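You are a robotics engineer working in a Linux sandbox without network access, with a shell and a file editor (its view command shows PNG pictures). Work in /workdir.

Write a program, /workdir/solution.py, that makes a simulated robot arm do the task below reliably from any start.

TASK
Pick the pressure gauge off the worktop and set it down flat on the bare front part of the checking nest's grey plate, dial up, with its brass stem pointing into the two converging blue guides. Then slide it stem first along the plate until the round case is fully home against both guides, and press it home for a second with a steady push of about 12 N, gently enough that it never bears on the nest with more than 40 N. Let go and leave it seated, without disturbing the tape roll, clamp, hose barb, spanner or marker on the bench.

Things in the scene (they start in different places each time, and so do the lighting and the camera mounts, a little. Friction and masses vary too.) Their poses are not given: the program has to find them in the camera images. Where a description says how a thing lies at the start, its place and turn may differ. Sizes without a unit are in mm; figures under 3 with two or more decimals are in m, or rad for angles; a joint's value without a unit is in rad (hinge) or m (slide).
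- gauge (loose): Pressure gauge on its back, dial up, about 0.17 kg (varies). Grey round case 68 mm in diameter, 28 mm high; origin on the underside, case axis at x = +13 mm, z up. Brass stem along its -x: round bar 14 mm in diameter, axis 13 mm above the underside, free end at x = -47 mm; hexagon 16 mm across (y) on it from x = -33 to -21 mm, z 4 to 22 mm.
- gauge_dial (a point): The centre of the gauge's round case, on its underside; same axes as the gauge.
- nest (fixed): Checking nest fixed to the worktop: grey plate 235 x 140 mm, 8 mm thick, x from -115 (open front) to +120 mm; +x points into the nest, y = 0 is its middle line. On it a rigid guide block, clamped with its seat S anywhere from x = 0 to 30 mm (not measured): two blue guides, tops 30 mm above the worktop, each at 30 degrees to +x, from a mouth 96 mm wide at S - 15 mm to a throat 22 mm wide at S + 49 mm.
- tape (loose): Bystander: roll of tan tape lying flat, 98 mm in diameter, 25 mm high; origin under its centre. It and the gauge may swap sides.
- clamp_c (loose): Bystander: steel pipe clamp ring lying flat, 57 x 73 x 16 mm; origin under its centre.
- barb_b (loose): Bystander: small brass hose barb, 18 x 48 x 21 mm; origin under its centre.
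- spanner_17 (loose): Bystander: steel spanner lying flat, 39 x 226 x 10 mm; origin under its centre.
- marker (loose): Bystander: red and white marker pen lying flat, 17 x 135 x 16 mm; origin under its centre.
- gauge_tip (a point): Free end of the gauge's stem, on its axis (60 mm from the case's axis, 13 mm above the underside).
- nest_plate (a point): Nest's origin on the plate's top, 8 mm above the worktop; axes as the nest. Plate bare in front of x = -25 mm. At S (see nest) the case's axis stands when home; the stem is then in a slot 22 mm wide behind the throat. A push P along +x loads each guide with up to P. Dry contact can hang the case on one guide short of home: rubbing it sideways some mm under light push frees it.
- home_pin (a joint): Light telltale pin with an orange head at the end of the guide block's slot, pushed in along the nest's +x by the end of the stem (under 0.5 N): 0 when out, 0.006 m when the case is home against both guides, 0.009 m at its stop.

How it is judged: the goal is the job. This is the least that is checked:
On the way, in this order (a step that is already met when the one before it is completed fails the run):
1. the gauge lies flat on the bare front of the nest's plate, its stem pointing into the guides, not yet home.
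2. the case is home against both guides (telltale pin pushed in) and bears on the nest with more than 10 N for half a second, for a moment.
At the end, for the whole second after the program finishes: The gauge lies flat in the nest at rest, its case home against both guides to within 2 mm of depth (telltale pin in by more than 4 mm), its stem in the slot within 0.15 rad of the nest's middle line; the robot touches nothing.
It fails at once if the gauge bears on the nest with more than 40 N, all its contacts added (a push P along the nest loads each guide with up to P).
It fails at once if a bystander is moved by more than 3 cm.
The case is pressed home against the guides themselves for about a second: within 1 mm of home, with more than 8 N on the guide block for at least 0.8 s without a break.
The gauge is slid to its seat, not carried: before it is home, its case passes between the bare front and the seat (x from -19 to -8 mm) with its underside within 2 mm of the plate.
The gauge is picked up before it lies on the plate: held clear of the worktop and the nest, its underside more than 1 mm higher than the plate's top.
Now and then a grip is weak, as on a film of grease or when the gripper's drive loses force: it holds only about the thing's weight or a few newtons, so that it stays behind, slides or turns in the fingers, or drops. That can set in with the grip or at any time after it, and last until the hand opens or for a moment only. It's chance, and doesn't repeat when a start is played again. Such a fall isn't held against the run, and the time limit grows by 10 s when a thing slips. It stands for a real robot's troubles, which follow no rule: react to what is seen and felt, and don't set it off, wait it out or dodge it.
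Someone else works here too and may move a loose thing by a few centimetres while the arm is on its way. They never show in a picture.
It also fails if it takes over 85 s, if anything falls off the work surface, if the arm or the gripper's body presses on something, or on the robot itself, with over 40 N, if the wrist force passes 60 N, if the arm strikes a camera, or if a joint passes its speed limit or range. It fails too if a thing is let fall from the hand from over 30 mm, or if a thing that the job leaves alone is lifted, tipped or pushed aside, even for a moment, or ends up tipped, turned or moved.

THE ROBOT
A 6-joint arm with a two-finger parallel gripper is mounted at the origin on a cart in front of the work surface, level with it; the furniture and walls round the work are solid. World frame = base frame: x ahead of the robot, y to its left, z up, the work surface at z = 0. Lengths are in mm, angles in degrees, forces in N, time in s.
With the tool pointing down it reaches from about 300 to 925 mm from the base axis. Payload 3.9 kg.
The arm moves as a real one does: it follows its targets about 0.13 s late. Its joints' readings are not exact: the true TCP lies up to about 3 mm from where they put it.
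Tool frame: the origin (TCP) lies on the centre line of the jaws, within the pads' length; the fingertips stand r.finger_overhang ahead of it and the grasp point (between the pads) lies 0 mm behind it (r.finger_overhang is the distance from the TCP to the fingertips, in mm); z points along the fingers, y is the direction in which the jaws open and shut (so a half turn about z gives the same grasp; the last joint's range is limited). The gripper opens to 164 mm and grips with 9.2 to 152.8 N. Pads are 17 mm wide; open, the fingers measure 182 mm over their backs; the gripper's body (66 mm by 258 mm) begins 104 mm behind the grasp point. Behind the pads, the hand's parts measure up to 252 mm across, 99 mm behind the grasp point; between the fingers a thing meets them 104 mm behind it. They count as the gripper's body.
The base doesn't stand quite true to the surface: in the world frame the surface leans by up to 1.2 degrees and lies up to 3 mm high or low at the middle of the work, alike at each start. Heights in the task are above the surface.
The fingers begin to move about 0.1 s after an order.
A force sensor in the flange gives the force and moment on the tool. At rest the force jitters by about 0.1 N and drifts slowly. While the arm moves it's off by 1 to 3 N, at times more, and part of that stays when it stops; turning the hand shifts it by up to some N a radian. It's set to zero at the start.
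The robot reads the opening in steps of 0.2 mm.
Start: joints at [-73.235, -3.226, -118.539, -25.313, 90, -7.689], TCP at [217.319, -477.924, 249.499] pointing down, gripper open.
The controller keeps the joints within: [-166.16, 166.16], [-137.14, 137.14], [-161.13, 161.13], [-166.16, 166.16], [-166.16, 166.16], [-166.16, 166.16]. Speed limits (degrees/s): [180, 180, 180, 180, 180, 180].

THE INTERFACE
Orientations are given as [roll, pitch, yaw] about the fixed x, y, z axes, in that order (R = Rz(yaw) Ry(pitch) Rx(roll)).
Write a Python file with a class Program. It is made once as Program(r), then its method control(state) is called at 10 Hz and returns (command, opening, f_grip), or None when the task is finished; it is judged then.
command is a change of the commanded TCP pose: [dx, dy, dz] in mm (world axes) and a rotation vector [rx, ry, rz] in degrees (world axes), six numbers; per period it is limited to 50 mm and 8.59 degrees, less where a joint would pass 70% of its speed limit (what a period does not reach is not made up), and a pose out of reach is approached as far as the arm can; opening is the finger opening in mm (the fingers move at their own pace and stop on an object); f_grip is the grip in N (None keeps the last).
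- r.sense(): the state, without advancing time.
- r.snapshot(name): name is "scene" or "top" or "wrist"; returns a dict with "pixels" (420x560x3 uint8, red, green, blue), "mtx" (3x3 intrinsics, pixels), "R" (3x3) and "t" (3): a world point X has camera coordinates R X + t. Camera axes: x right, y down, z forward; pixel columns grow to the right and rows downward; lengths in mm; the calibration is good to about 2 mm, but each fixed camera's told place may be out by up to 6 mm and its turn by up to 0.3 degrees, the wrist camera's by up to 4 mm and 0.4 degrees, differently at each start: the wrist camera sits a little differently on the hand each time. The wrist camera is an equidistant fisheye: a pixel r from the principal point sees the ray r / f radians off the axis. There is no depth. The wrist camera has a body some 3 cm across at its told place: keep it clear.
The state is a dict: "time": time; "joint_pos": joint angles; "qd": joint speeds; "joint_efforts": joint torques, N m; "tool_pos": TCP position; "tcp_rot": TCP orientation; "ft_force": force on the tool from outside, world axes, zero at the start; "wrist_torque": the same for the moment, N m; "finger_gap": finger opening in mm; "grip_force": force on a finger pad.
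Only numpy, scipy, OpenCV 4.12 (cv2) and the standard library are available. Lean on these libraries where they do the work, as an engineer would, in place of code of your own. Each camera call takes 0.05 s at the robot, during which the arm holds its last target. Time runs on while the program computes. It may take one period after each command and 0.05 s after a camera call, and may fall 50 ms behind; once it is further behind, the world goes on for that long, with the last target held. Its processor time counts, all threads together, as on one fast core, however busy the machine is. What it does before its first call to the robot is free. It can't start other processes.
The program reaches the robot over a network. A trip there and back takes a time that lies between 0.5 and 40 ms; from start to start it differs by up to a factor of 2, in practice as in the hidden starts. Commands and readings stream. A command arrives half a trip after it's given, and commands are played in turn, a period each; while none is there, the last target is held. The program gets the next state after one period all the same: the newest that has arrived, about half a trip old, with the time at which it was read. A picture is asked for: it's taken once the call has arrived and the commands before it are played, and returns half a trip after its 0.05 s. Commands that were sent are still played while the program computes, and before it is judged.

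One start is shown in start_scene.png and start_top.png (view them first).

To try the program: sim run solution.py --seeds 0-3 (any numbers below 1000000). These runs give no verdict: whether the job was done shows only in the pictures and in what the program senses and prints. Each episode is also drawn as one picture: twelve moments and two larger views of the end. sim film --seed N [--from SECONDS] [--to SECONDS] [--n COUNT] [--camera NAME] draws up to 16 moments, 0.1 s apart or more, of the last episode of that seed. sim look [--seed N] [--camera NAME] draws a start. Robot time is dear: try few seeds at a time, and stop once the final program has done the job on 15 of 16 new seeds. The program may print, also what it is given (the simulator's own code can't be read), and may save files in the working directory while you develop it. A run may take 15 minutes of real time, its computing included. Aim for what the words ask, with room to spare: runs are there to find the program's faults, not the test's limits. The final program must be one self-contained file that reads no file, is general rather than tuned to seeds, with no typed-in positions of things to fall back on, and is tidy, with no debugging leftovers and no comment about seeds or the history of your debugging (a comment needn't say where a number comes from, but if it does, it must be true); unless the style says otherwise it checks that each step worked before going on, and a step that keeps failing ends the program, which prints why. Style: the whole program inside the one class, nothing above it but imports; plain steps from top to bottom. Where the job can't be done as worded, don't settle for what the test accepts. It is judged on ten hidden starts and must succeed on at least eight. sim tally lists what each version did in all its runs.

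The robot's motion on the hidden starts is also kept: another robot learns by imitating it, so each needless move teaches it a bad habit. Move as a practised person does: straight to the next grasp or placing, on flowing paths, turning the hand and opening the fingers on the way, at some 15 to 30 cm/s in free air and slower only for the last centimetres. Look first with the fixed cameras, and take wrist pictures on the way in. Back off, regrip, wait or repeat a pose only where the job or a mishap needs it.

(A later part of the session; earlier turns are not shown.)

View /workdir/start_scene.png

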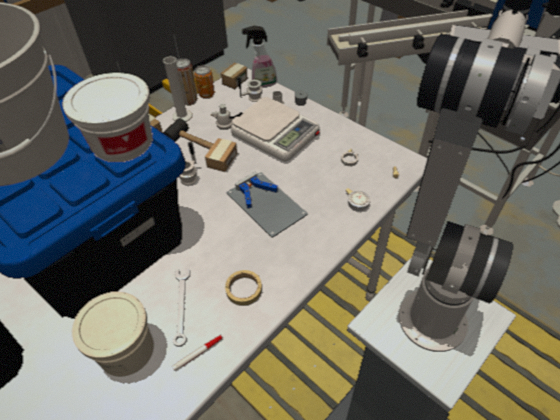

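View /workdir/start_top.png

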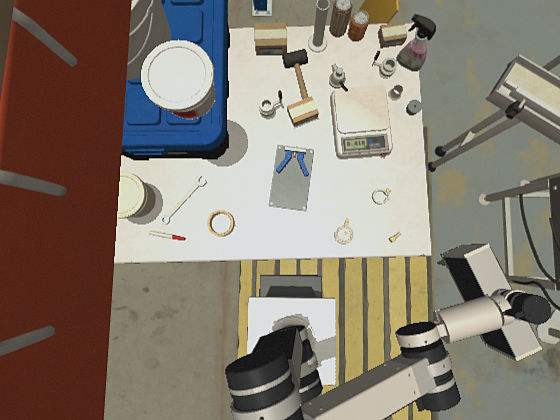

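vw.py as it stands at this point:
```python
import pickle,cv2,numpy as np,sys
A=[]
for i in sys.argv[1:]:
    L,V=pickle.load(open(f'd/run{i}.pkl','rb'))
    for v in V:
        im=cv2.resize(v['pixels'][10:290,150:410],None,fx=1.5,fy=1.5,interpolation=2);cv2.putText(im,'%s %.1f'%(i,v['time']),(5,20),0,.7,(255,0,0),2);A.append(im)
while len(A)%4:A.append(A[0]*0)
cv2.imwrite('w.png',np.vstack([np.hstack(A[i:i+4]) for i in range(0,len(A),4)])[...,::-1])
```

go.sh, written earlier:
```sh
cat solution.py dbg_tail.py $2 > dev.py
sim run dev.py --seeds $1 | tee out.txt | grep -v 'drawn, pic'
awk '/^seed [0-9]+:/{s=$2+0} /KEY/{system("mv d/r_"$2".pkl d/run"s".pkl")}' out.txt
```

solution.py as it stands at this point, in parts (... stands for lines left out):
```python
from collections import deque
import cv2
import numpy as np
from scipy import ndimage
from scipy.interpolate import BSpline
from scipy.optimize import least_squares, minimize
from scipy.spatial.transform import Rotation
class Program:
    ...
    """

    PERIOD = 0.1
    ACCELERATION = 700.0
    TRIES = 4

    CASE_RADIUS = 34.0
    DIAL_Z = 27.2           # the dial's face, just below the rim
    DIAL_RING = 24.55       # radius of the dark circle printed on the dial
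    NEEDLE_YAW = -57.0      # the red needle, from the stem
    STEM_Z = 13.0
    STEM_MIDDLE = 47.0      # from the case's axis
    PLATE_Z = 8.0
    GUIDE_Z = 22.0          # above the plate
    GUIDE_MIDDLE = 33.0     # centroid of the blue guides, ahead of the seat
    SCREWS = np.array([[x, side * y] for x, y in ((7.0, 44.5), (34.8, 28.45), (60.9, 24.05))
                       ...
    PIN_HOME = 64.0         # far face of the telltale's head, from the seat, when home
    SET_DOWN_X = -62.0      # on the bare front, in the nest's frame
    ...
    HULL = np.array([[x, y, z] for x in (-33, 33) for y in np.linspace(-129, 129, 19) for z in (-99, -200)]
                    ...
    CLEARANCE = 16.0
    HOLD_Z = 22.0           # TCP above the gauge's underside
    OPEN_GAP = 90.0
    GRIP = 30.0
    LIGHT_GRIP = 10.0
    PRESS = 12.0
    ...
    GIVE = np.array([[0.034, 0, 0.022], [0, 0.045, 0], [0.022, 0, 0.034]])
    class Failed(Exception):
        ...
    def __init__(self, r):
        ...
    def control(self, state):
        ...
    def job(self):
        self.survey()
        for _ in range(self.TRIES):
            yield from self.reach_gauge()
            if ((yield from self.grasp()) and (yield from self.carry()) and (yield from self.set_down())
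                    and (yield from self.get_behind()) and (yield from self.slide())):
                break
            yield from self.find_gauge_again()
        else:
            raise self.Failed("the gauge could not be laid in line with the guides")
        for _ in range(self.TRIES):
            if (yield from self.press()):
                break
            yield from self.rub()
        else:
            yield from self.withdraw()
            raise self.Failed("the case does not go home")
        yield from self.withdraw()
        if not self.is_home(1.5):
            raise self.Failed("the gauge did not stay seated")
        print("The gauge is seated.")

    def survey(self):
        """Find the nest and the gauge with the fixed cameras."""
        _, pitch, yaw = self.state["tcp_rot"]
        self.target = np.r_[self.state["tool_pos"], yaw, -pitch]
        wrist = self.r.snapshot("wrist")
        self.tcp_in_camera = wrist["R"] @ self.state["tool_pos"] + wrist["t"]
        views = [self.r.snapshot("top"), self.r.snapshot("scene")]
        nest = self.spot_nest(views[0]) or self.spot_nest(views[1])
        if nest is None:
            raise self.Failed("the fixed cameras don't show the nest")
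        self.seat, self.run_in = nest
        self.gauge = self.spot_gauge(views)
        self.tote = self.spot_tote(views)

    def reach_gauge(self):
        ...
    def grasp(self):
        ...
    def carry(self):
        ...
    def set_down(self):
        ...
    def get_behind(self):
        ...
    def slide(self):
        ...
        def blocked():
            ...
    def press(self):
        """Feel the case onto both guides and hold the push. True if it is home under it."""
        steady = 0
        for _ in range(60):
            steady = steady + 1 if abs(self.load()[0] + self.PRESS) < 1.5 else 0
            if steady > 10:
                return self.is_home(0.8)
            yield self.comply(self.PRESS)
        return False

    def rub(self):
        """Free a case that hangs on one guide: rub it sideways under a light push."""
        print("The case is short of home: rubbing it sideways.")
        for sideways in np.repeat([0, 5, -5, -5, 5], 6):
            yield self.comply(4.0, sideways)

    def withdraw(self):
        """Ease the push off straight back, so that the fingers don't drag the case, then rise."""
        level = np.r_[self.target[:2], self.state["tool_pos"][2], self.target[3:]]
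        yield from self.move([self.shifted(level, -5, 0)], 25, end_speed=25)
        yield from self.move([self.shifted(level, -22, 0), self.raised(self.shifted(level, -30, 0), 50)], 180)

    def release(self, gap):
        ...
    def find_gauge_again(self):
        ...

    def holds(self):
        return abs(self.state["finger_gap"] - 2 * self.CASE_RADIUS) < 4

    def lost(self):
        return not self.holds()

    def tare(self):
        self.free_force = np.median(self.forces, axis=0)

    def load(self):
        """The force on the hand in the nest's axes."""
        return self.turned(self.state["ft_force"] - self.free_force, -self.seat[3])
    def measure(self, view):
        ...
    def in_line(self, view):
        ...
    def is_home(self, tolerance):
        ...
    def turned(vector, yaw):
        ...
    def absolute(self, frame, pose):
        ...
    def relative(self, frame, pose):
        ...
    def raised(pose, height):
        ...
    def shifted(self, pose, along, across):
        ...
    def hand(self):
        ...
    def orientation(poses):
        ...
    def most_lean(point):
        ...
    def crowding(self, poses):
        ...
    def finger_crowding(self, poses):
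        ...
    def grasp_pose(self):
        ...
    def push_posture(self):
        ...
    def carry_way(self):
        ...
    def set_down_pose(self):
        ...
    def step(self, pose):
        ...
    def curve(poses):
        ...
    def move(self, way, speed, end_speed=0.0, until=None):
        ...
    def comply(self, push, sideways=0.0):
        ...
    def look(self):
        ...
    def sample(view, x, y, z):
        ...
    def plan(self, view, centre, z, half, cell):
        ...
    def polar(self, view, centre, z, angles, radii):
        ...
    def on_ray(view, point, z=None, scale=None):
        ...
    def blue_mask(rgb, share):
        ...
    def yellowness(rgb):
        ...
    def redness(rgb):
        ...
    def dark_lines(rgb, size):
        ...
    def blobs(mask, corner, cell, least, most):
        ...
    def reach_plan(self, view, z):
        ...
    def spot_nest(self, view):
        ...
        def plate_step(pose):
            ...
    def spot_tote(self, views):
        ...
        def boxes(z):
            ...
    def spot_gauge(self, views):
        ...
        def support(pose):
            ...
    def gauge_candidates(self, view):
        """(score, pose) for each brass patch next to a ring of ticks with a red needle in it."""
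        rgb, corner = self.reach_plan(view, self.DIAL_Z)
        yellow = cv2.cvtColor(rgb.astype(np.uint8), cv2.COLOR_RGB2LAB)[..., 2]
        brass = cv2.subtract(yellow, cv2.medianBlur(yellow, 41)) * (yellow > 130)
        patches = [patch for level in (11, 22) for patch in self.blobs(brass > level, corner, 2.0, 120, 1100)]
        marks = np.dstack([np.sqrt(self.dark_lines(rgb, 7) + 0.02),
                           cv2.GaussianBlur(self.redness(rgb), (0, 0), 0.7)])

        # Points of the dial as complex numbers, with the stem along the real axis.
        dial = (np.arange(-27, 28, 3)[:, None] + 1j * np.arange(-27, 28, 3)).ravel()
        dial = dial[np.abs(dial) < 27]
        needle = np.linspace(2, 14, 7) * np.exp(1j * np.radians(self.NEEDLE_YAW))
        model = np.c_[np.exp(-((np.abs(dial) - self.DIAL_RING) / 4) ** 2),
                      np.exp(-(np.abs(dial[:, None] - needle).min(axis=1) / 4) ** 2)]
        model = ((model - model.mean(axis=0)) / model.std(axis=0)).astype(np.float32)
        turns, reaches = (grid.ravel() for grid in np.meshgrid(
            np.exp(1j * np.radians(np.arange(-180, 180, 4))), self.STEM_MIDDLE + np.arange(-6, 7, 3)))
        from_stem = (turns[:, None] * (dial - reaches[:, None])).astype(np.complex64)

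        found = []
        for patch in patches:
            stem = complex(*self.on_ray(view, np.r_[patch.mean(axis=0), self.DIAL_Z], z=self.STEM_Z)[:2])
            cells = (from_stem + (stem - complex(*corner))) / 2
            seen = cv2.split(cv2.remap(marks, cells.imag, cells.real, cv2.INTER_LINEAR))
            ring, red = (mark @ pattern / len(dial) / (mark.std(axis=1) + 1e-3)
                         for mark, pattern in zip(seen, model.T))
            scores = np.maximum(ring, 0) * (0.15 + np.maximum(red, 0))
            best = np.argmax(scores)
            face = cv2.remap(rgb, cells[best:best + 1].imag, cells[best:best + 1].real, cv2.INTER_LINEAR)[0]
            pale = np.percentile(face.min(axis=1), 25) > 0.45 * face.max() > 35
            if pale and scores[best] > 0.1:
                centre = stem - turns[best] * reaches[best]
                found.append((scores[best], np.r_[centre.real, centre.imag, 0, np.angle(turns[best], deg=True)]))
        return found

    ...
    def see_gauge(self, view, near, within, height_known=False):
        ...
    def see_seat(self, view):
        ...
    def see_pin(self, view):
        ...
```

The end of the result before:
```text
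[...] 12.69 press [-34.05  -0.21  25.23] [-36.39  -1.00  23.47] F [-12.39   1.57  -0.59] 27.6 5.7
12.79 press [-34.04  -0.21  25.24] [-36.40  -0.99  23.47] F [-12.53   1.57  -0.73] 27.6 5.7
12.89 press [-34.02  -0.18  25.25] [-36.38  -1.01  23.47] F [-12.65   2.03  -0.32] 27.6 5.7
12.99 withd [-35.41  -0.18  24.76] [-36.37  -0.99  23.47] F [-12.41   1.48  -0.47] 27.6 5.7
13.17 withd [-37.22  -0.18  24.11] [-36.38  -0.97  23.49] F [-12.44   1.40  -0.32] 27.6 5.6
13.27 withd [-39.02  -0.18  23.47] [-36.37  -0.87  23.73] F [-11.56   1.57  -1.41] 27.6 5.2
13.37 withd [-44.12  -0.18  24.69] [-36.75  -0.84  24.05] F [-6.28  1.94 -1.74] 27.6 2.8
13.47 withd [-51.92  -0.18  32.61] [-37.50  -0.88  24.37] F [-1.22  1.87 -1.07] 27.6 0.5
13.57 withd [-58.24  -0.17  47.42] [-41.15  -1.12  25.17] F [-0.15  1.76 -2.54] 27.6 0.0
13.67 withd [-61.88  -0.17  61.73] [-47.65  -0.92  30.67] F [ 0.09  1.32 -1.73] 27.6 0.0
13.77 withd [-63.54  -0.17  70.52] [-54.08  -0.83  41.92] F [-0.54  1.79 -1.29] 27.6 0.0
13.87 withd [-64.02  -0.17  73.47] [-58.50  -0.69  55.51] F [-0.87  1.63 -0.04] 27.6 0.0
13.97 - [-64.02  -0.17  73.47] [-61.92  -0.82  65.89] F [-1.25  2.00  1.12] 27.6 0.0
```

```bash
cd /workdir; python3 - <<'E'
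s=open('solution.py').read()
def rep(a,b):
    global s
    assert a in s,a
    s=s.replace(a,b)
rep('''        for _ in range(self.TRIES):
            if (yield from self.press()):
                break
            yield from self.rub()
''','''        short_of_home = self.target
        for _ in range(self.TRIES):
            if (yield from self.press()):
                break
            yield from (self.close_up(short_of_home) if self.splayed() else self.rub())
''')
rep('''            if steady > 10:
''','''            if self.splayed():
                return False
            if steady > 10:
''')
rep('''    def withdraw(self):''','''    def close_up(self, pose):
        """Back off, work the fingers and return to the pose with them closed up again."""
        print("The fingers gave way under the push.")
        gap = self.opening
        yield from self.move([self.shifted(pose, -8, 0)], 80)
        for self.opening in [2 * self.CASE_RADIUS + 12] * 5 + [gap] * 6:
            yield self.step(self.target)
        yield from self.move([self.shifted(pose, -1, 0)], 16)

    def withdraw(self):''')
rep("        for self.opening in [2 * self.CASE_RADIUS + 12] * 5 + [gap] * 6:\n","        for opening in [2 * self.CASE_RADIUS + 12] * 5 + [gap] * 6:\n            self.opening = opening\n")
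rep('''    def tare(self):''','''    def splayed(self):
        return self.state["finger_gap"] > self.opening + 6

    def tare(self):''')
rep('''            if ((yield from self.grasp()) and (yield from self.carry()) and (yield from self.set_down())
                    and (yield from self.get_behind()) and (yield from self.slide())):''','''            if ((yield from self.grasp())
                    and (yield from self.carry())
                    and (yield from self.set_down())
                    and (yield from self.get_behind())
                    and (yield from self.slide())):''')
rep('"""Find the nest and the gauge with the fixed cameras."""','"""Find the nest, the gauge and the tote beside them with the fixed cameras."""')
rep("DIAL_Z = 27.2           # the dial's face, just below the rim","DIAL_Z = 27.2           # the dial's face above the underside")
open('solution.py','w').write(s)
E
sed -n 1,470p solution.py; awk 'length>110' solution.py; wc -l solution.py
```

```text
from collections import deque

import cv2
import numpy as np
from scipy import ndimage
from scipy.interpolate import BSpline
from scipy.optimize import least_squares, minimize
from scipy.spatial.transform import Rotation


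class Program:
    """Lay the gauge on the nest's plate, slide it home and press it there.

    Fingers beside the case don't fit between the guides, so the gauge is carried by its
    case, set down, and then pushed from behind with both fingertips.

    Units are mm, degrees, N and s. A hand pose is [x, y, z, yaw, lean], where a positive
    lean puts the fingertips ahead of the wrist. The poses of the gauge and of its seat are
    [x, y, z, yaw]: the centre of the case's underside and the direction of the stem.
    """

    PERIOD = 0.1
    ACCELERATION = 700.0
    TRIES = 4

    CASE_RADIUS = 34.0
    DIAL_Z = 27.2           # the dial's face above the underside
    DIAL_RING = 24.55       # radius of the dark circle printed on the dial
    NEEDLE_YAW = -57.0      # the red needle, from the stem
    STEM_Z = 13.0
    STEM_MIDDLE = 47.0      # from the case's axis
    PLATE_Z = 8.0
    GUIDE_Z = 22.0          # above the plate
    GUIDE_MIDDLE = 33.0     # centroid of the blue guides, ahead of the seat
    SCREWS = np.array([[x, side * y] for x, y in ((7.0, 44.5), (34.8, 28.45), (60.9, 24.05))
                       for side in (-1, 1)])    # screw heads on the guides, from the seat
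    PIN_HOME = 64.0         # far face of the telltale's head, from the seat, when home
    SET_DOWN_X = -62.0      # on the bare front, in the nest's frame

    # Outline of the gripper's body and of the wrist camera, in the tool frame.
    HULL = np.array([[x, y, z] for x in (-33, 33) for y in np.linspace(-129, 129, 19) for z in (-99, -200)]
                    + [[83 + 16 * np.cos(a), -4 + 16 * np.sin(a), -223] for a in np.arange(8) * np.pi / 4])
    CLEARANCE = 16.0
    HOLD_Z = 22.0           # TCP above the gauge's underside
    OPEN_GAP = 90.0
    GRIP = 30.0
    LIGHT_GRIP = 10.0
    PRESS = 12.0
    # Step per newton of force error, in the nest's axes; the arm's sag couples x and z.
    GIVE = np.array([[0.034, 0, 0.022], [0, 0.045, 0], [0.022, 0, 0.034]])

    class Failed(Exception):
        """A step can't be completed."""

    def __init__(self, r):
        self.r = r
        self.state = None
        self.target = None      # commanded hand pose
        self.speed = 0.0
        self.opening = self.OPEN_GAP
        self.grip = self.GRIP
        self.forces = deque(maxlen=5)
        self.free_force = None  # force reading with nothing in the hand's way
        self.tcp_in_camera = None
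        self.gauge = None
        self.in_hand = None     # the held gauge's pose relative to the hand
        self.seat = None
        self.tote = None
        self.grasp_turn = np.zeros(5)   # twist and lean of the grasp, as a change of pose
        self.push_lean = None
        self.run_in = None      # from the set-down place to the seat
        self.steps = self.job()

    def control(self, state):
        self.state = state
        self.forces.append(state["ft_force"])
        try:
            return next(self.steps, None)
        except self.Failed as reason:
            print(f"Stopped: {reason}")
            return None

    # ------------------------------------------------------------------ the job

    def job(self):
        self.survey()
        for _ in range(self.TRIES):
            yield from self.reach_gauge()
            if ((yield from self.grasp())
                    and (yield from self.carry())
                    and (yield from self.set_down())
                    and (yield from self.get_behind())
                    and (yield from self.slide())):
                break
            yield from self.find_gauge_again()
        else:
            raise self.Failed("the gauge could not be laid in line with the guides")
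        short_of_home = self.target
        for _ in range(self.TRIES):
            if (yield from self.press()):
                break
            yield from (self.close_up(short_of_home) if self.splayed() else self.rub())
        else:
            yield from self.withdraw()
            raise self.Failed("the case does not go home")
        yield from self.withdraw()
        if not self.is_home(1.5):
            raise self.Failed("the gauge did not stay seated")
        print("The gauge is seated.")

    def survey(self):
        """Find the nest, the gauge and the tote beside them with the fixed cameras."""
        _, pitch, yaw = self.state["tcp_rot"]
        self.target = np.r_[self.state["tool_pos"], yaw, -pitch]
        wrist = self.r.snapshot("wrist")
        self.tcp_in_camera = wrist["R"] @ self.state["tool_pos"] + wrist["t"]
        views = [self.r.snapshot("top"), self.r.snapshot("scene")]
        nest = self.spot_nest(views[0]) or self.spot_nest(views[1])
        if nest is None:
            raise self.Failed("the fixed cameras don't show the nest")
        self.seat, self.run_in = nest
        self.gauge = self.spot_gauge(views)
        self.tote = self.spot_tote(views)

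    def reach_gauge(self):
        """Swing over the gauge and come down round its case, correcting from the wrist camera."""
        above = self.raised(self.grasp_pose(), 105)
        way = [above]
        if np.linalg.norm((above - self.target)[:2]) > 120:
            middle = (self.target + self.raised(above, 60)) / 2
            middle[:2] *= max(1.0, 430 / np.linalg.norm(middle[:2]))    # round the arm's base
            way = [middle, self.raised(above, 50), above]
        yield from self.move(way, 300, end_speed=120)
        for _ in range(2 * self.TRIES):
            gauge = self.see_gauge(self.look(), self.gauge, 100)
            if gauge is None:
                yield from self.find_gauge_again()
                continue
            self.gauge = gauge
            grasp = self.grasp_pose()
            error = self.target - grasp
            if error[2] < 70 and np.linalg.norm(error[:2]) < 6 and abs(error[3]) < 8:
                yield from self.move([self.raised(grasp, 25), grasp], 120)
                return
            straight_down = np.linalg.norm(error[:2]) < 25 and error[2] > 70
            yield from self.move([self.raised(grasp, 48)], 170, end_speed=80 * straight_down)
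        raise self.Failed("the hand could not be brought over the gauge")

    def grasp(self):
        """Close on the case. True if the fingers stop at its width."""
        self.opening, self.grip = 2 * self.CASE_RADIUS - 20, self.GRIP
        for _ in range(12):
            gap = self.state["finger_gap"]
            yield self.step(self.target)
            stopped = abs(self.state["finger_gap"] - gap) < 0.5
            if self.holds() and (stopped or self.state["grip_force"] > self.GRIP / 2):
                return True
        print("The fingers missed the case.")
        return False

    def carry(self):
        """Lift the gauge and carry it low over the plate's bare front. False if it is lost."""
        self.in_hand = self.relative(self.target, self.gauge)
        yield from self.move(self.carry_way(), 250, end_speed=30, until=self.lost)
        self.gauge = self.absolute(self.hand(), self.in_hand)
        if self.lost():
            print("The gauge slipped out of the fingers.")
        return not self.lost()

    def set_down(self):
        """Line the stem up with the guides and feel the gauge down. True if it lands."""
        self.tare()
        view = self.look()
        seat = self.see_seat(view)
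        gauge = self.see_gauge(view, self.absolute(view["hand"], self.in_hand), 25)
        if seat is not None:
            self.seat = seat
        if gauge is not None:
            self.in_hand = self.relative(view["hand"], gauge)
        place = self.set_down_pose()
        # Held lightly, the gauge gives in the fingers rather than bear hard on the plate.
        self.grip = self.LIGHT_GRIP
        yield from self.move([self.raised(place, 12), self.raised(place, 0.6)],
                             20 if seat is None or gauge is None else 90,
                             until=lambda: self.lost() or self.load()[2] > 8)
        landed = yield from self.move([self.raised(place, -6)], 4,
                                      until=lambda: self.lost() or self.load()[2] > 2.5)
        self.gauge = self.absolute(self.hand(), self.in_hand)
        if not landed and seat is None:
            raise self.Failed("the nest is neither seen nor felt under the gauge")
        if self.lost() or self.gauge[2] > self.seat[2] + 8:
            print("The gauge did not come down flat in the fingers.")
            return False
        return True

    def get_behind(self):
        """Let go and bring the fingertips up behind the case. True if it lies in line."""
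        yield from self.release(2 * self.CASE_RADIUS + 12)
        twist, self.push_lean, gap, touch = self.push_posture()
        case = self.absolute(self.target, [self.in_hand[0], 0, 0, 0])
        case[2:] = self.seat[2:] + [self.HOLD_Z, twist]
        behind = self.absolute(case, [-touch - 11, 0, 0, 0])
        lean = min(self.push_lean, self.most_lean(behind))
        for command, _, grip in self.move([np.r_[behind, lean]], 170):
            past_axis = max(0.0, np.linalg.norm((self.target[:2] - case[:2])) - 16)
            chord = 2 * np.sqrt(max(0.0, (self.CASE_RADIUS + 6) ** 2 - past_axis ** 2))
            yield command, max(gap, chord), grip
        self.opening, self.grip = gap, self.GRIP
        yield self.step(self.target)
        return self.in_line(self.look())

    def slide(self):
        """Push the gauge along the plate to just short of home. False if it gets out of line."""
        def blocked():
            return self.load()[0] < -7

        self.tare()
        x, y = self.relative(self.seat, self.gauge)[:2]
        touching = np.r_[self.absolute(self.target, [12, 0, 0, 0]), self.target[4]]
        mouth = self.shifted(touching, -x - 33, -y)
        mouth[4] = min(self.push_lean, self.most_lean(mouth))
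        if (yield from self.move([touching, 0.95 * touching + 0.05 * mouth, mouth], 100, end_speed=40, until=blocked)):
            print("The gauge sticks in front of the guides.")
            return False
        self.tare()
        view = self.look()
        if not self.in_line(view):
            return False
        x, y = self.relative(self.seat, self.gauge)[:2]
        pictured = np.r_[view["hand"][:2], self.target[2:]]
        way = [self.shifted(pictured, -x - short, -y) for short in (15, 5, 0.3)]
        if not (yield from self.move(way[:2], 60, end_speed=15, until=blocked)):
            yield from self.move(way[2:], 16, until=blocked)
        return True

    def press(self):
        """Feel the case onto both guides and hold the push. True if it is home under it."""
        steady = 0
        for _ in range(60):
            steady = steady + 1 if abs(self.load()[0] + self.PRESS) < 1.5 else 0
            if self.splayed():
                return False
            if steady > 10:
                return self.is_home(0.8)
            yield self.comply(self.PRESS)
        return False

    def rub(self):
        """Free a case that hangs on one guide: rub it sideways under a light push."""
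        print("The case is short of home: rubbing it sideways.")
        for sideways in np.repeat([0, 5, -5, -5, 5], 6):
            yield self.comply(4.0, sideways)

    def close_up(self, pose):
        """Back off, work the fingers and return to the pose with them closed up again."""
        print("The fingers gave way under the push.")
        gap = self.opening
        yield from self.move([self.shifted(pose, -8, 0)], 80)
        for opening in [2 * self.CASE_RADIUS + 12] * 5 + [gap] * 6:
            self.opening = opening
            yield self.step(self.target)
        yield from self.move([self.shifted(pose, -1, 0)], 16)

    def withdraw(self):
        """Ease the push off straight back, so that the fingers don't drag the case, then rise."""
        level = np.r_[self.target[:2], self.state["tool_pos"][2], self.target[3:]]
        yield from self.move([self.shifted(level, -5, 0)], 25, end_speed=25)
        yield from self.move([self.shifted(level, -22, 0), self.raised(self.shifted(level, -30, 0), 50)], 180)

    def release(self, gap):
        """Open the fingers, taking the load off the hand as they go."""
        self.opening = gap
        rest = np.r_[self.target[:2], self.state["tool_pos"][2], self.target[3:]]
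        for _ in range(10):
            yield self.step(rest)
            if self.state["finger_gap"] > 2 * self.CASE_RADIUS + 2:
                return
        raise self.Failed("the fingers don't open")

    def find_gauge_again(self):
        """After a mishap, open the hand, rise and look where the gauge lies now."""
        yield from self.release(self.OPEN_GAP)
        self.gauge[2] = self.seat[2] - self.PLATE_Z / 2
        above = np.r_[self.gauge[:2] * (1 - 45 / np.linalg.norm(self.gauge[:2])), 150, self.target[3:]]
        way = [np.r_[self.target[:2], above[2:]]]
        if self.crowding(above) <= self.crowding(self.target):
            way.append(above)
        yield from self.move(way, 200)
        yield self.step(self.target)
        gauge = self.see_gauge(self.look(), self.gauge, 170)
        if gauge is None:
            gauge = self.spot_gauge([self.r.snapshot("top"), self.r.snapshot("scene")])
        self.gauge = gauge

    # ------------------------------------------------------------------ checks

    def holds(self):
        return abs(self.state["finger_gap"] - 2 * self.CASE_RADIUS) < 4

    def lost(self):
        return not self.holds()

    def splayed(self):
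        return self.state["finger_gap"] > self.opening + 6

    def tare(self):
        self.free_force = np.median(self.forces, axis=0)

    def load(self):
        """The force on the hand in the nest's axes."""
        return self.turned(self.state["ft_force"] - self.free_force, -self.seat[3])

    def measure(self, view):
        """The gauge's pose relative to its seat, both seen in one picture, or None."""
        seat = self.see_seat(view)
        if seat is None:
            return None
        self.seat = seat
        ahead = np.r_[self.absolute(view["hand"], [45, 0, 0, 0])[:2], seat[2]]
        gauge = self.see_gauge(view, ahead, 40, height_known=True)
        if gauge is None:
            return None
        self.gauge = gauge
        return self.relative(seat, gauge)

    def in_line(self, view):
        offset = self.measure(view)
        if offset is None or abs(offset[1]) > 6 or abs(offset[3]) > 8:
            print("The gauge is not seen in line with the guides.")
            return False
        return True

    def is_home(self, tolerance):
        """Whether both the case and the telltale are seen at their home depth."""
        view = self.look()
        offset = self.measure(view)
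        return (offset is not None and offset[0] > -tolerance and abs(offset[3]) < 7
                and self.see_pin(view) > self.PIN_HOME - tolerance)

    # ------------------------------------------------------------------ poses and motion

    @staticmethod
    def turned(vector, yaw):
        return Rotation.from_euler("z", yaw, degrees=True).apply(vector)

    def absolute(self, frame, pose):
        return np.r_[frame[:3] + self.turned(pose[:3], frame[3]), frame[3] + pose[3]]

    def relative(self, frame, pose):
        return np.r_[self.turned(pose[:3] - frame[:3], -frame[3]),
                     (pose[3] - frame[3] + 180) % 360 - 180]

    @staticmethod
    def raised(pose, height):
        return pose + [0, 0, height, 0, 0]

    def shifted(self, pose, along, across):
        """A hand pose moved in the nest's axes."""
        return pose + np.r_[self.turned([along, across, 0], self.seat[3]), 0, 0]

    def hand(self):
        return np.r_[self.state["tool_pos"], self.state["tcp_rot"][2]]

    @staticmethod
    def orientation(poses):
        return Rotation.from_euler("xyz", poses[..., [4, 4, 3]] * [0, -1, 1] + [180, 0, 0], degrees=True)

    @staticmethod
    def most_lean(point):
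        """The most the wrist may stand back at a place without folding the elbow to its limit."""
        return max(-20.0, (np.linalg.norm(point[:2]) - 400) / 6)

    def crowding(self, poses):
        """For each hand pose, how much of the wanted clearance from the tote is missing."""
        if self.tote is None:
            return np.zeros(poses.shape[:-1])
        flat = poses.reshape(-1, 5)
        points = self.HULL @ self.orientation(flat).as_matrix()[:, :2].swapaxes(1, 2) + flat[:, None, :2]
        outside = np.maximum(self.tote[0] - points, points - self.tote[1])
        gap = np.maximum(outside[..., 0], outside[..., 1]).min(axis=1)
        return np.maximum(0, self.CLEARANCE - gap).reshape(poses.shape[:-1])

    def finger_crowding(self, poses):
        """The same for the open fingers and the guide block."""
        yaw = np.radians(poses[:, 3])
        span = (self.OPEN_GAP / 2 + 5) * np.c_[-np.sin(yaw), np.cos(yaw), 0 * yaw]
        gaps = []
        for finger in (poses[:, :3] + span, poses[:, :3] - span):
            x, y, _ = self.turned(finger - self.seat[:3], -self.seat[3]).T
            gaps.append(np.max([-15 - x, x - 90, np.abs(y) - 60], axis=0) - 18)
        return np.maximum(0, self.CLEARANCE - np.minimum(*gaps))

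    def grasp_pose(self):
        """Jaws across the case and camera over the stem, twisted and leaning no more than the
        surroundings and the joints ask for, both here and at the set-down."""
        places = np.array([np.r_[self.absolute(self.gauge, [1, 0, self.HOLD_Z, 0]), 0],
                           np.r_[self.absolute(self.seat, [-self.run_in, 0, self.HOLD_Z, 0]), 0]])
        bearing = np.degrees(np.arctan2(self.gauge[1], self.gauge[0]))
        places[0, 3] = bearing + (places[0, 3] - bearing + 180) % 360 - 180
        most = min(map(self.most_lean, places))
        leans = np.unique(np.minimum(np.arange(0, 25, 4), most))
        turns = np.array([[0, 0, 0, twist, lean] for twist in range(-48, 49, 4) for lean in leans])
        poses = turns[:, None] + places
        crowding = np.maximum(self.crowding(poses).max(axis=1), self.finger_crowding(poses[:, 0]))
        crowding[np.abs(poses[:, 0, 3] - bearing) > 150] = np.inf    # the last joint's range
        change = turns - self.grasp_turn
        best = np.argmin(2 * crowding ** 2 + np.hypot(change[:, 3], 3 * change[:, 4]))
        if crowding[best] > 1.5 * self.CLEARANCE:
            raise self.Failed("there is no room for the hand round the gauge")
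        self.grasp_turn = turns[best]
        return places[0] + self.grasp_turn

    def push_posture(self):
        """Twist, lean and finger gap for the push, and how far the TCP then is behind the case's
        axis. The lean makes the fingertips bear low on the case, below the guides' tops."""
        twist, lean = (grid.ravel() for grid in np.meshgrid(np.arange(0, 26, 2.5), np.arange(10, 35, 2)))
        spread = np.radians(np.maximum(24, twist + 16))     # of each fingertip round the case
        behind = (self.CASE_RADIUS * np.cos(spread) + 8.5 * np.cos(np.radians(lean))
                  + self.r.finger_overhang * np.sin(np.radians(lean)))
        yaw = self.seat[3] + twist
        ahead = np.c_[np.cos(np.radians(yaw)), np.sin(np.radians(yaw)), 0 * yaw]
        crowding = self.crowding(np.c_[self.seat[:3] - behind[:, None] * ahead, yaw, lean])
        best = np.argmin(100 * crowding + 2 * twist + lean)
        return twist[best], lean[best], 2 * self.CASE_RADIUS * np.sin(spread[best]), behind[best]

    def carry_way(self):
        """Up, then in front of the guides to above the set-down, bowed away from the tote."""
        start, over = self.target, self.raised(self.set_down_pose(), 28)
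        up = np.r_[start[:2], max(start[2] + 20, over[2] + 4), start[3:]]
        halfway = (up + over) / 2
        halfway = self.shifted(halfway, min(0, -85 - self.relative(self.seat, halfway)[0]), 0)
        for share in np.arange(1.0, 0.75, -0.04):
            middle = halfway * [share, share, 1, 1, 1]
            bend = (middle - up) * min(0.6, 35 / max(np.linalg.norm((middle - up)[:2]), 1))
            way = [up, up + bend, middle, over]
            crowding = self.crowding(self.curve([start, *way])(np.linspace(0, 1, 40)))
            if crowding.max() <= max(crowding[0], crowding[-1]) + 2:
                break
        return way

    def set_down_pose(self):
        front = self.absolute(self.seat, [-self.run_in, 0, 0, -self.in_hand[3]])
        return np.r_[self.absolute(front, np.r_[-self.in_hand[:3], 0]), self.target[4]]

    def step(self, pose):
        """The command that takes the hand's target to the pose."""
        turn = self.orientation(pose) * self.orientation(self.target).inv()
        command = np.r_[pose[:3] - self.target[:3], turn.as_rotvec(degrees=True)]
        self.target = pose
        return command, self.opening, self.grip

    @staticmethod
    def curve(poses):
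        """The path through the poses with its corners rounded, as a function on [0, 1]."""
        degree = min(2, len(poses) - 1)
        knots = np.r_[[0] * degree, np.linspace(0, 1, len(poses) - degree + 1), [1] * degree]
        return BSpline(knots, np.array(poses), degree)

    def move(self, way, speed, end_speed=0.0, until=None):
        """Move smoothly by way of the poses. True if `until` cut the move short."""
        curve, u = self.curve([self.target, *way]), np.linspace(0, 1, 200)
        pieces = np.diff(curve(u), axis=0) * [1, 1, 1, 4, 4]    # a degree counts as 4 mm
        length = np.r_[0, np.cumsum(np.linalg.norm(pieces, axis=1) + 1e-6)]
        pace = np.sqrt(np.minimum(self.speed ** 2 + 2 * self.ACCELERATION * length,
                                  end_speed ** 2 + 2 * self.ACCELERATION * (length[-1] - length)))
        pace = np.minimum(pace, speed)
        times = np.r_[0, np.cumsum(2 * np.diff(length) / (pace[1:] + pace[:-1]))]
        self.speed = 0.0
        for t in np.linspace(0, times[-1], int(np.ceil(times[-1] / self.PERIOD)) + 1)[1:]:
            if until is not None and until():
        if (yield from self.move([touching, 0.95 * touching + 0.05 * mouth, mouth], 100, end_speed=40, until=blocked)):
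                found.append((scores[best], np.r_[centre.real, centre.imag, 0, np.angle(turns[best], deg=True)]))
735 solution.py
```

```bash
cd /workdir; python3 - <<'E'
s=open('solution.py').read()
def rep(a,b):
    global s
    assert a in s,a
    s=s.replace(a,b)
rep('''        if (yield from self.move([touching, 0.95 * touching + 0.05 * mouth, mouth], 100,''','''        way = [touching, 0.95 * touching + 0.05 * mouth, mouth]
        if (yield from self.move(way, 100,''')
rep('''                centre = stem - turns[best] * reaches[best]
                found.append((scores[best], np.r_[centre.real, centre.imag, 0, np.angle(turns[best], deg=True)]))''','''                centre, yaw = stem - turns[best] * reaches[best], np.angle(turns[best], deg=True)
                found.append((scores[best], np.r_[centre.real, centre.imag, 0, yaw]))''')
rep("np.linalg.norm((self.target[:2] - case[:2]))","np.linalg.norm(self.target[:2] - case[:2])")
rep("        for command, _, grip in self.move(","        # The fingers close as they go back, keeping just outside the case's outline.\n        for command, _, grip in self.move(")
open('solution.py','w').write(s)
E
sim run solution.py --seeds 100-107 | grep -v printed
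```

```text
seed 100: ran (28.91 s, 0.24 s of it while the program computed)
  peaks (forces smoothed over 0.04 s; joint_speed as a share of its limit): {'wrist_N': 5.79, 'joint_speed': 0.35}
    The gauge is not seen in line with the guides.
    The gauge is not seen in line with the guides.
    The gauge is not seen in line with the guides.
    The gauge is not seen in line with the guides.
    Stopped: the gauge could not be laid in line with the guides
seed 101: ran (14.84 s, 0.24 s of it while the program computed)
  peaks (forces smoothed over 0.04 s; joint_speed as a share of its limit): {'wrist_N': 12.33, 'joint_speed': 0.39}
    The gauge is seated.
seed 102: ran (15.77 s, 0.27 s of it while the program computed)
  peaks (forces smoothed over 0.04 s; joint_speed as a share of its limit): {'wrist_N': 12.04, 'joint_speed': 0.37}; upsets: ['gauge was moved 26 mm at 2.3 s']
    The gauge is seated.
seed 103: ran (15.46 s, 0.33 s of it while the program computed)
  peaks (forces smoothed over 0.04 s; joint_speed as a share of its limit): {'wrist_N': 12.13, 'joint_speed': 0.31}; upsets: ['gauge was moved 18 mm at 1.5 s']
    The gauge is seated.
seed 104: ran (15.62 s, 0.26 s of it while the program computed)
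  peaks (forces smoothed over 0.04 s; joint_speed as a share of its limit): {'wrist_N': 12.2, 'joint_speed': 0.36}
    The gauge is seated.
seed 105: ran (15.74 s, 0.29 s of it while the program computed)
  peaks (forces smoothed over 0.04 s; joint_speed as a share of its limit): {'wrist_N': 12.6, 'joint_speed': 0.4}; upsets: ['gauge was moved 29 mm at 3.5 s']
    The gauge is seated.
seed 106: ran (14.36 s, 0.43 s of it while the program computed)
  peaks (forces smoothed over 0.04 s; joint_speed as a share of its limit): {'wrist_N': 12.59, 'joint_speed': 0.34}
    The gauge is seated.
seed 107: ran (16.18 s, 0.26 s of it while the program computed)
  peaks (forces smoothed over 0.04 s; joint_speed as a share of its limit): {'wrist_N': 11.67, 'joint_speed': 0.39}
    The gauge is seated.
seed 100 drawn, picture: /workdir/pics/film_72_100.png
seed 101 drawn, picture: /workdir/pics/film_72_101.png
seed 102 drawn, picture: /workdir/pics/film_72_102.png
seed 103 drawn, picture: /workdir/pics/film_72_103.png
seed 104 drawn, picture: /workdir/pics/film_72_104.png
seed 105 drawn, picture: /workdir/pics/film_72_105.png
seed 106 drawn, picture: /workdir/pics/film_72_106.png
seed 107 drawn, picture: /workdir/pics/film_72_107.png
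8 run
```

```bash
cd /workdir; printf '\nProgram.TRIES=1\n' > inj.py; bash go.sh 100 inj.py; python3 vw.py 100
```

View /workdir/w.png

```text
seed 100: ran (10.27 s, 0.23 s of it while the program computed)
  peaks (forces smoothed over 0.04 s; joint_speed as a share of its limit): {'wrist_N': 8.92, 'joint_speed': 0.35}
  printed:
    KEY 4536
    0.0 reach_gauge [ 219. -476.  248.  -65.   -0.]
       gauge [ 383.17 -306.55    4.25   10.38] hand-rel [   6.36   11.91 -143.48    3.81]
       gauge [ 382.65 -306.83    5.13   10.2 ] hand-rel [ -0.53   2.8  -84.2    0.43]
    3.2 grasp [ 384. -307.   27.   10.    0.]
    3.6 carry [ 384. -307.   30.   10.    0.]
       gauge [424.5  -46.11  37.32  -9.76] hand-rel [ -1.74   0.94 -21.34  -0.27]
    5.2 set_down [429. -34.  54. -10.   0.]
    6.4 get_behind [433. -26.  32. -11.   0.]
       off None dz -0.0 seat [520.56 -41.86  10.33 -10.97] hand [-140.92   -1.15   22.53    0.04] pin 73.9
    The gauge is not seen in line with the guides.
    7.3 find_gauge_again [380. -16.  33. -11.  -3.]
       gauge [433.02 -25.68  10.74 -10.83] hand-rel [  46.21    5.45 -137.85    0.19]
    Stopped: the gauge could not be laid in line with the guides
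    8.9 - [388. -23. 150. -11.  -3.]
    j3 -155.03506719098985
1 run
```

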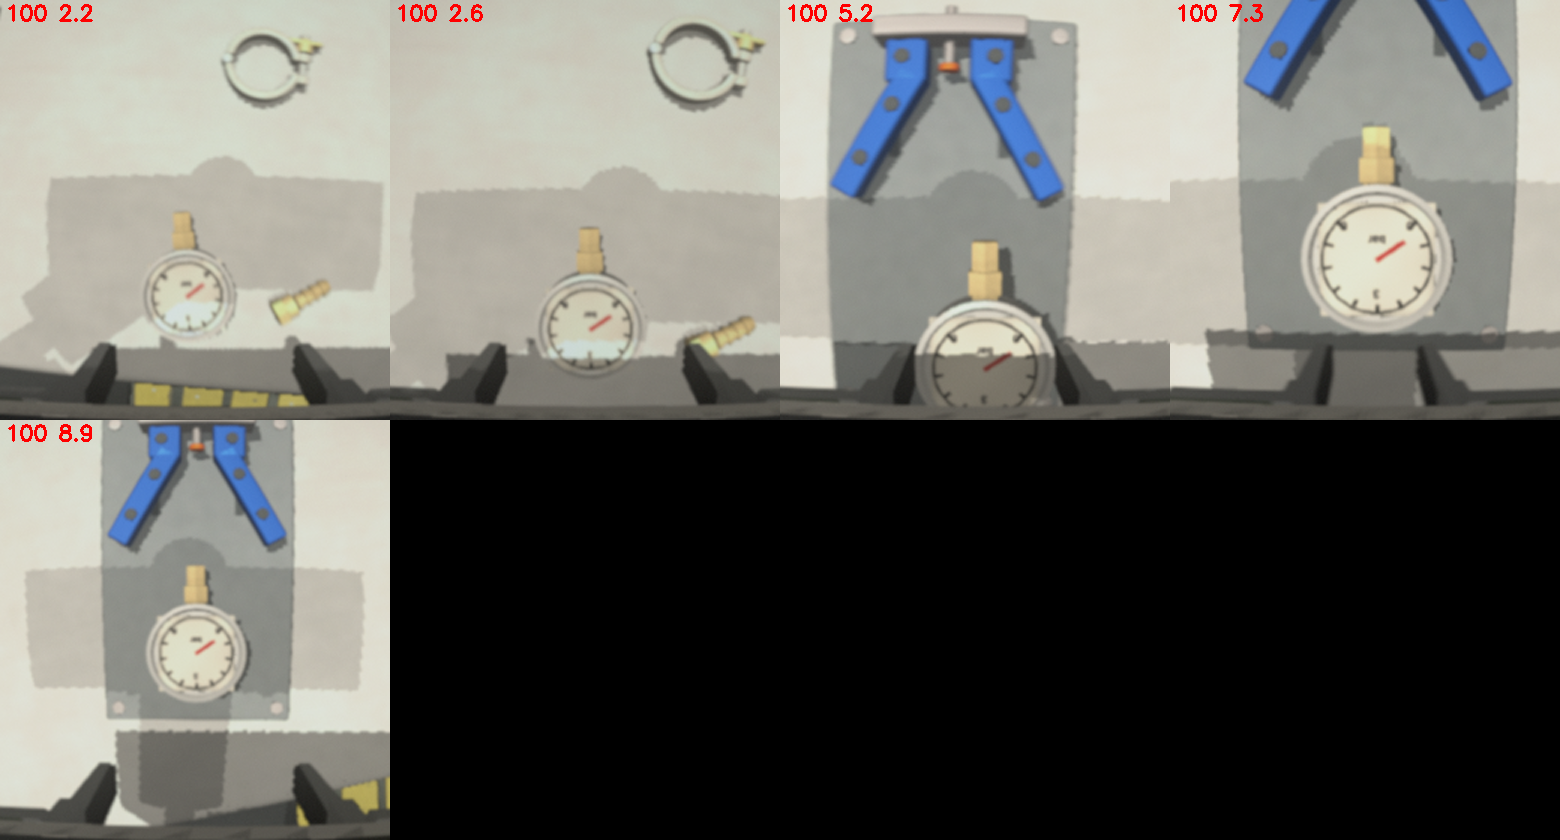

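```bash
cd /workdir; python3 - <<'E'
s=open('solution.py').read()
def rep(a,b):
    global s
    assert a in s,a
    s=s.replace(a,b)
def sub(a,b,t):
    global s
    i=s.index(a);j=s.index(b,i);s=s[:i]+t+s[j:]
sub("    def measure(","    def in_line",'''    def update_seat(self, view):
        """Take the seat from a wrist picture if it shows the guides; else the last sighting stands."""
        seat = self.see_seat(view)
        if seat is not None:
            self.seat, self.seat_is_precise = seat, True

    def measure(self, view):
        """The pose of the gauge ahead of the fingers relative to its seat, or None."""
        self.update_seat(view)
        ahead = np.r_[self.absolute(view["hand"], [45, 0, 0, 0])[:2], self.seat[2]]
        gauge = self.see_gauge(view, ahead, 40, height_known=True)
        if gauge is None or not self.seat_is_precise:
            return None
        self.gauge = gauge
        return self.relative(self.seat, gauge)

''')
rep("        seat = self.see_seat(view)\n        gauge = self.see_gauge(view, self.abs","        self.update_seat(view)\n        gauge = self.see_gauge(view, self.abs")
rep("        if seat is not None:\n            self.seat = seat\n","")
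rep("20 if seat is None or gauge is None else 90","90 if self.seat_is_precise and gauge is not None else 20")
rep("if not landed and seat is None:","if not landed and not self.seat_is_precise:")
rep("        self.seat = None\n","        self.seat = None\n        self.seat_is_precise = False    # whether the wrist camera has measured it\n")
open('solution.py','w').write(s)
E
sim run solution.py --seeds 100,200-207 | grep -vE 'printed|drawn'
```

```text
seed 100: ran (14.18 s, 0.28 s of it while the program computed)
  peaks (forces smoothed over 0.04 s; joint_speed as a share of its limit): {'wrist_N': 11.79, 'joint_speed': 0.27}
    The gauge is seated.
seed 200: ran (14.14 s, 0.23 s of it while the program computed)
  peaks (forces smoothed over 0.04 s; joint_speed as a share of its limit): {'wrist_N': 12.15, 'joint_speed': 0.54}
    The gauge is seated.
seed 201: ran (14.46 s, 0.29 s of it while the program computed)
  peaks (forces smoothed over 0.04 s; joint_speed as a share of its limit): {'wrist_N': 12.27, 'joint_speed': 0.38}
    The gauge is seated.
seed 202: ran (13.64 s, 0.27 s of it while the program computed)
  peaks (forces smoothed over 0.04 s; joint_speed as a share of its limit): {'wrist_N': 10.62, 'joint_speed': 0.23}
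    The gauge is seated.
seed 203: ran (14.28 s, 0.23 s of it while the program computed)
  peaks (forces smoothed over 0.04 s; joint_speed as a share of its limit): {'wrist_N': 11.94, 'joint_speed': 0.37}; upsets: ['gauge was moved 23 mm at 2.4 s']
    The gauge is seated.
seed 204: ran (14.77 s, 0.21 s of it while the program computed)
  peaks (forces smoothed over 0.04 s; joint_speed as a share of its limit): {'wrist_N': 12.48, 'joint_speed': 0.46}
    The gauge is seated.
seed 205: ran (14.05 s, 0.23 s of it while the program computed)
  peaks (forces smoothed over 0.04 s; joint_speed as a share of its limit): {'wrist_N': 21.48, 'joint_speed': 0.41}; upsets: ['gauge was moved 21 mm at 1.9 s']
    The gauge is seated.
seed 206: ran (15.87 s, 0.27 s of it while the program computed)
  peaks (forces smoothed over 0.04 s; joint_speed as a share of its limit): {'wrist_N': 12.62, 'joint_speed': 0.59}; upsets: ['gauge was moved 22 mm at 3.5 s']
    The gauge is seated.
seed 207: ran (14.69 s, 0.23 s of it while the program computed)
  peaks (forces smoothed over 0.04 s; joint_speed as a share of its limit): {'wrist_N': 11.43, 'joint_speed': 0.54}; upsets: ['gauge was moved 16 mm at 1.0 s']
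    The gauge is seated.
9 run
```

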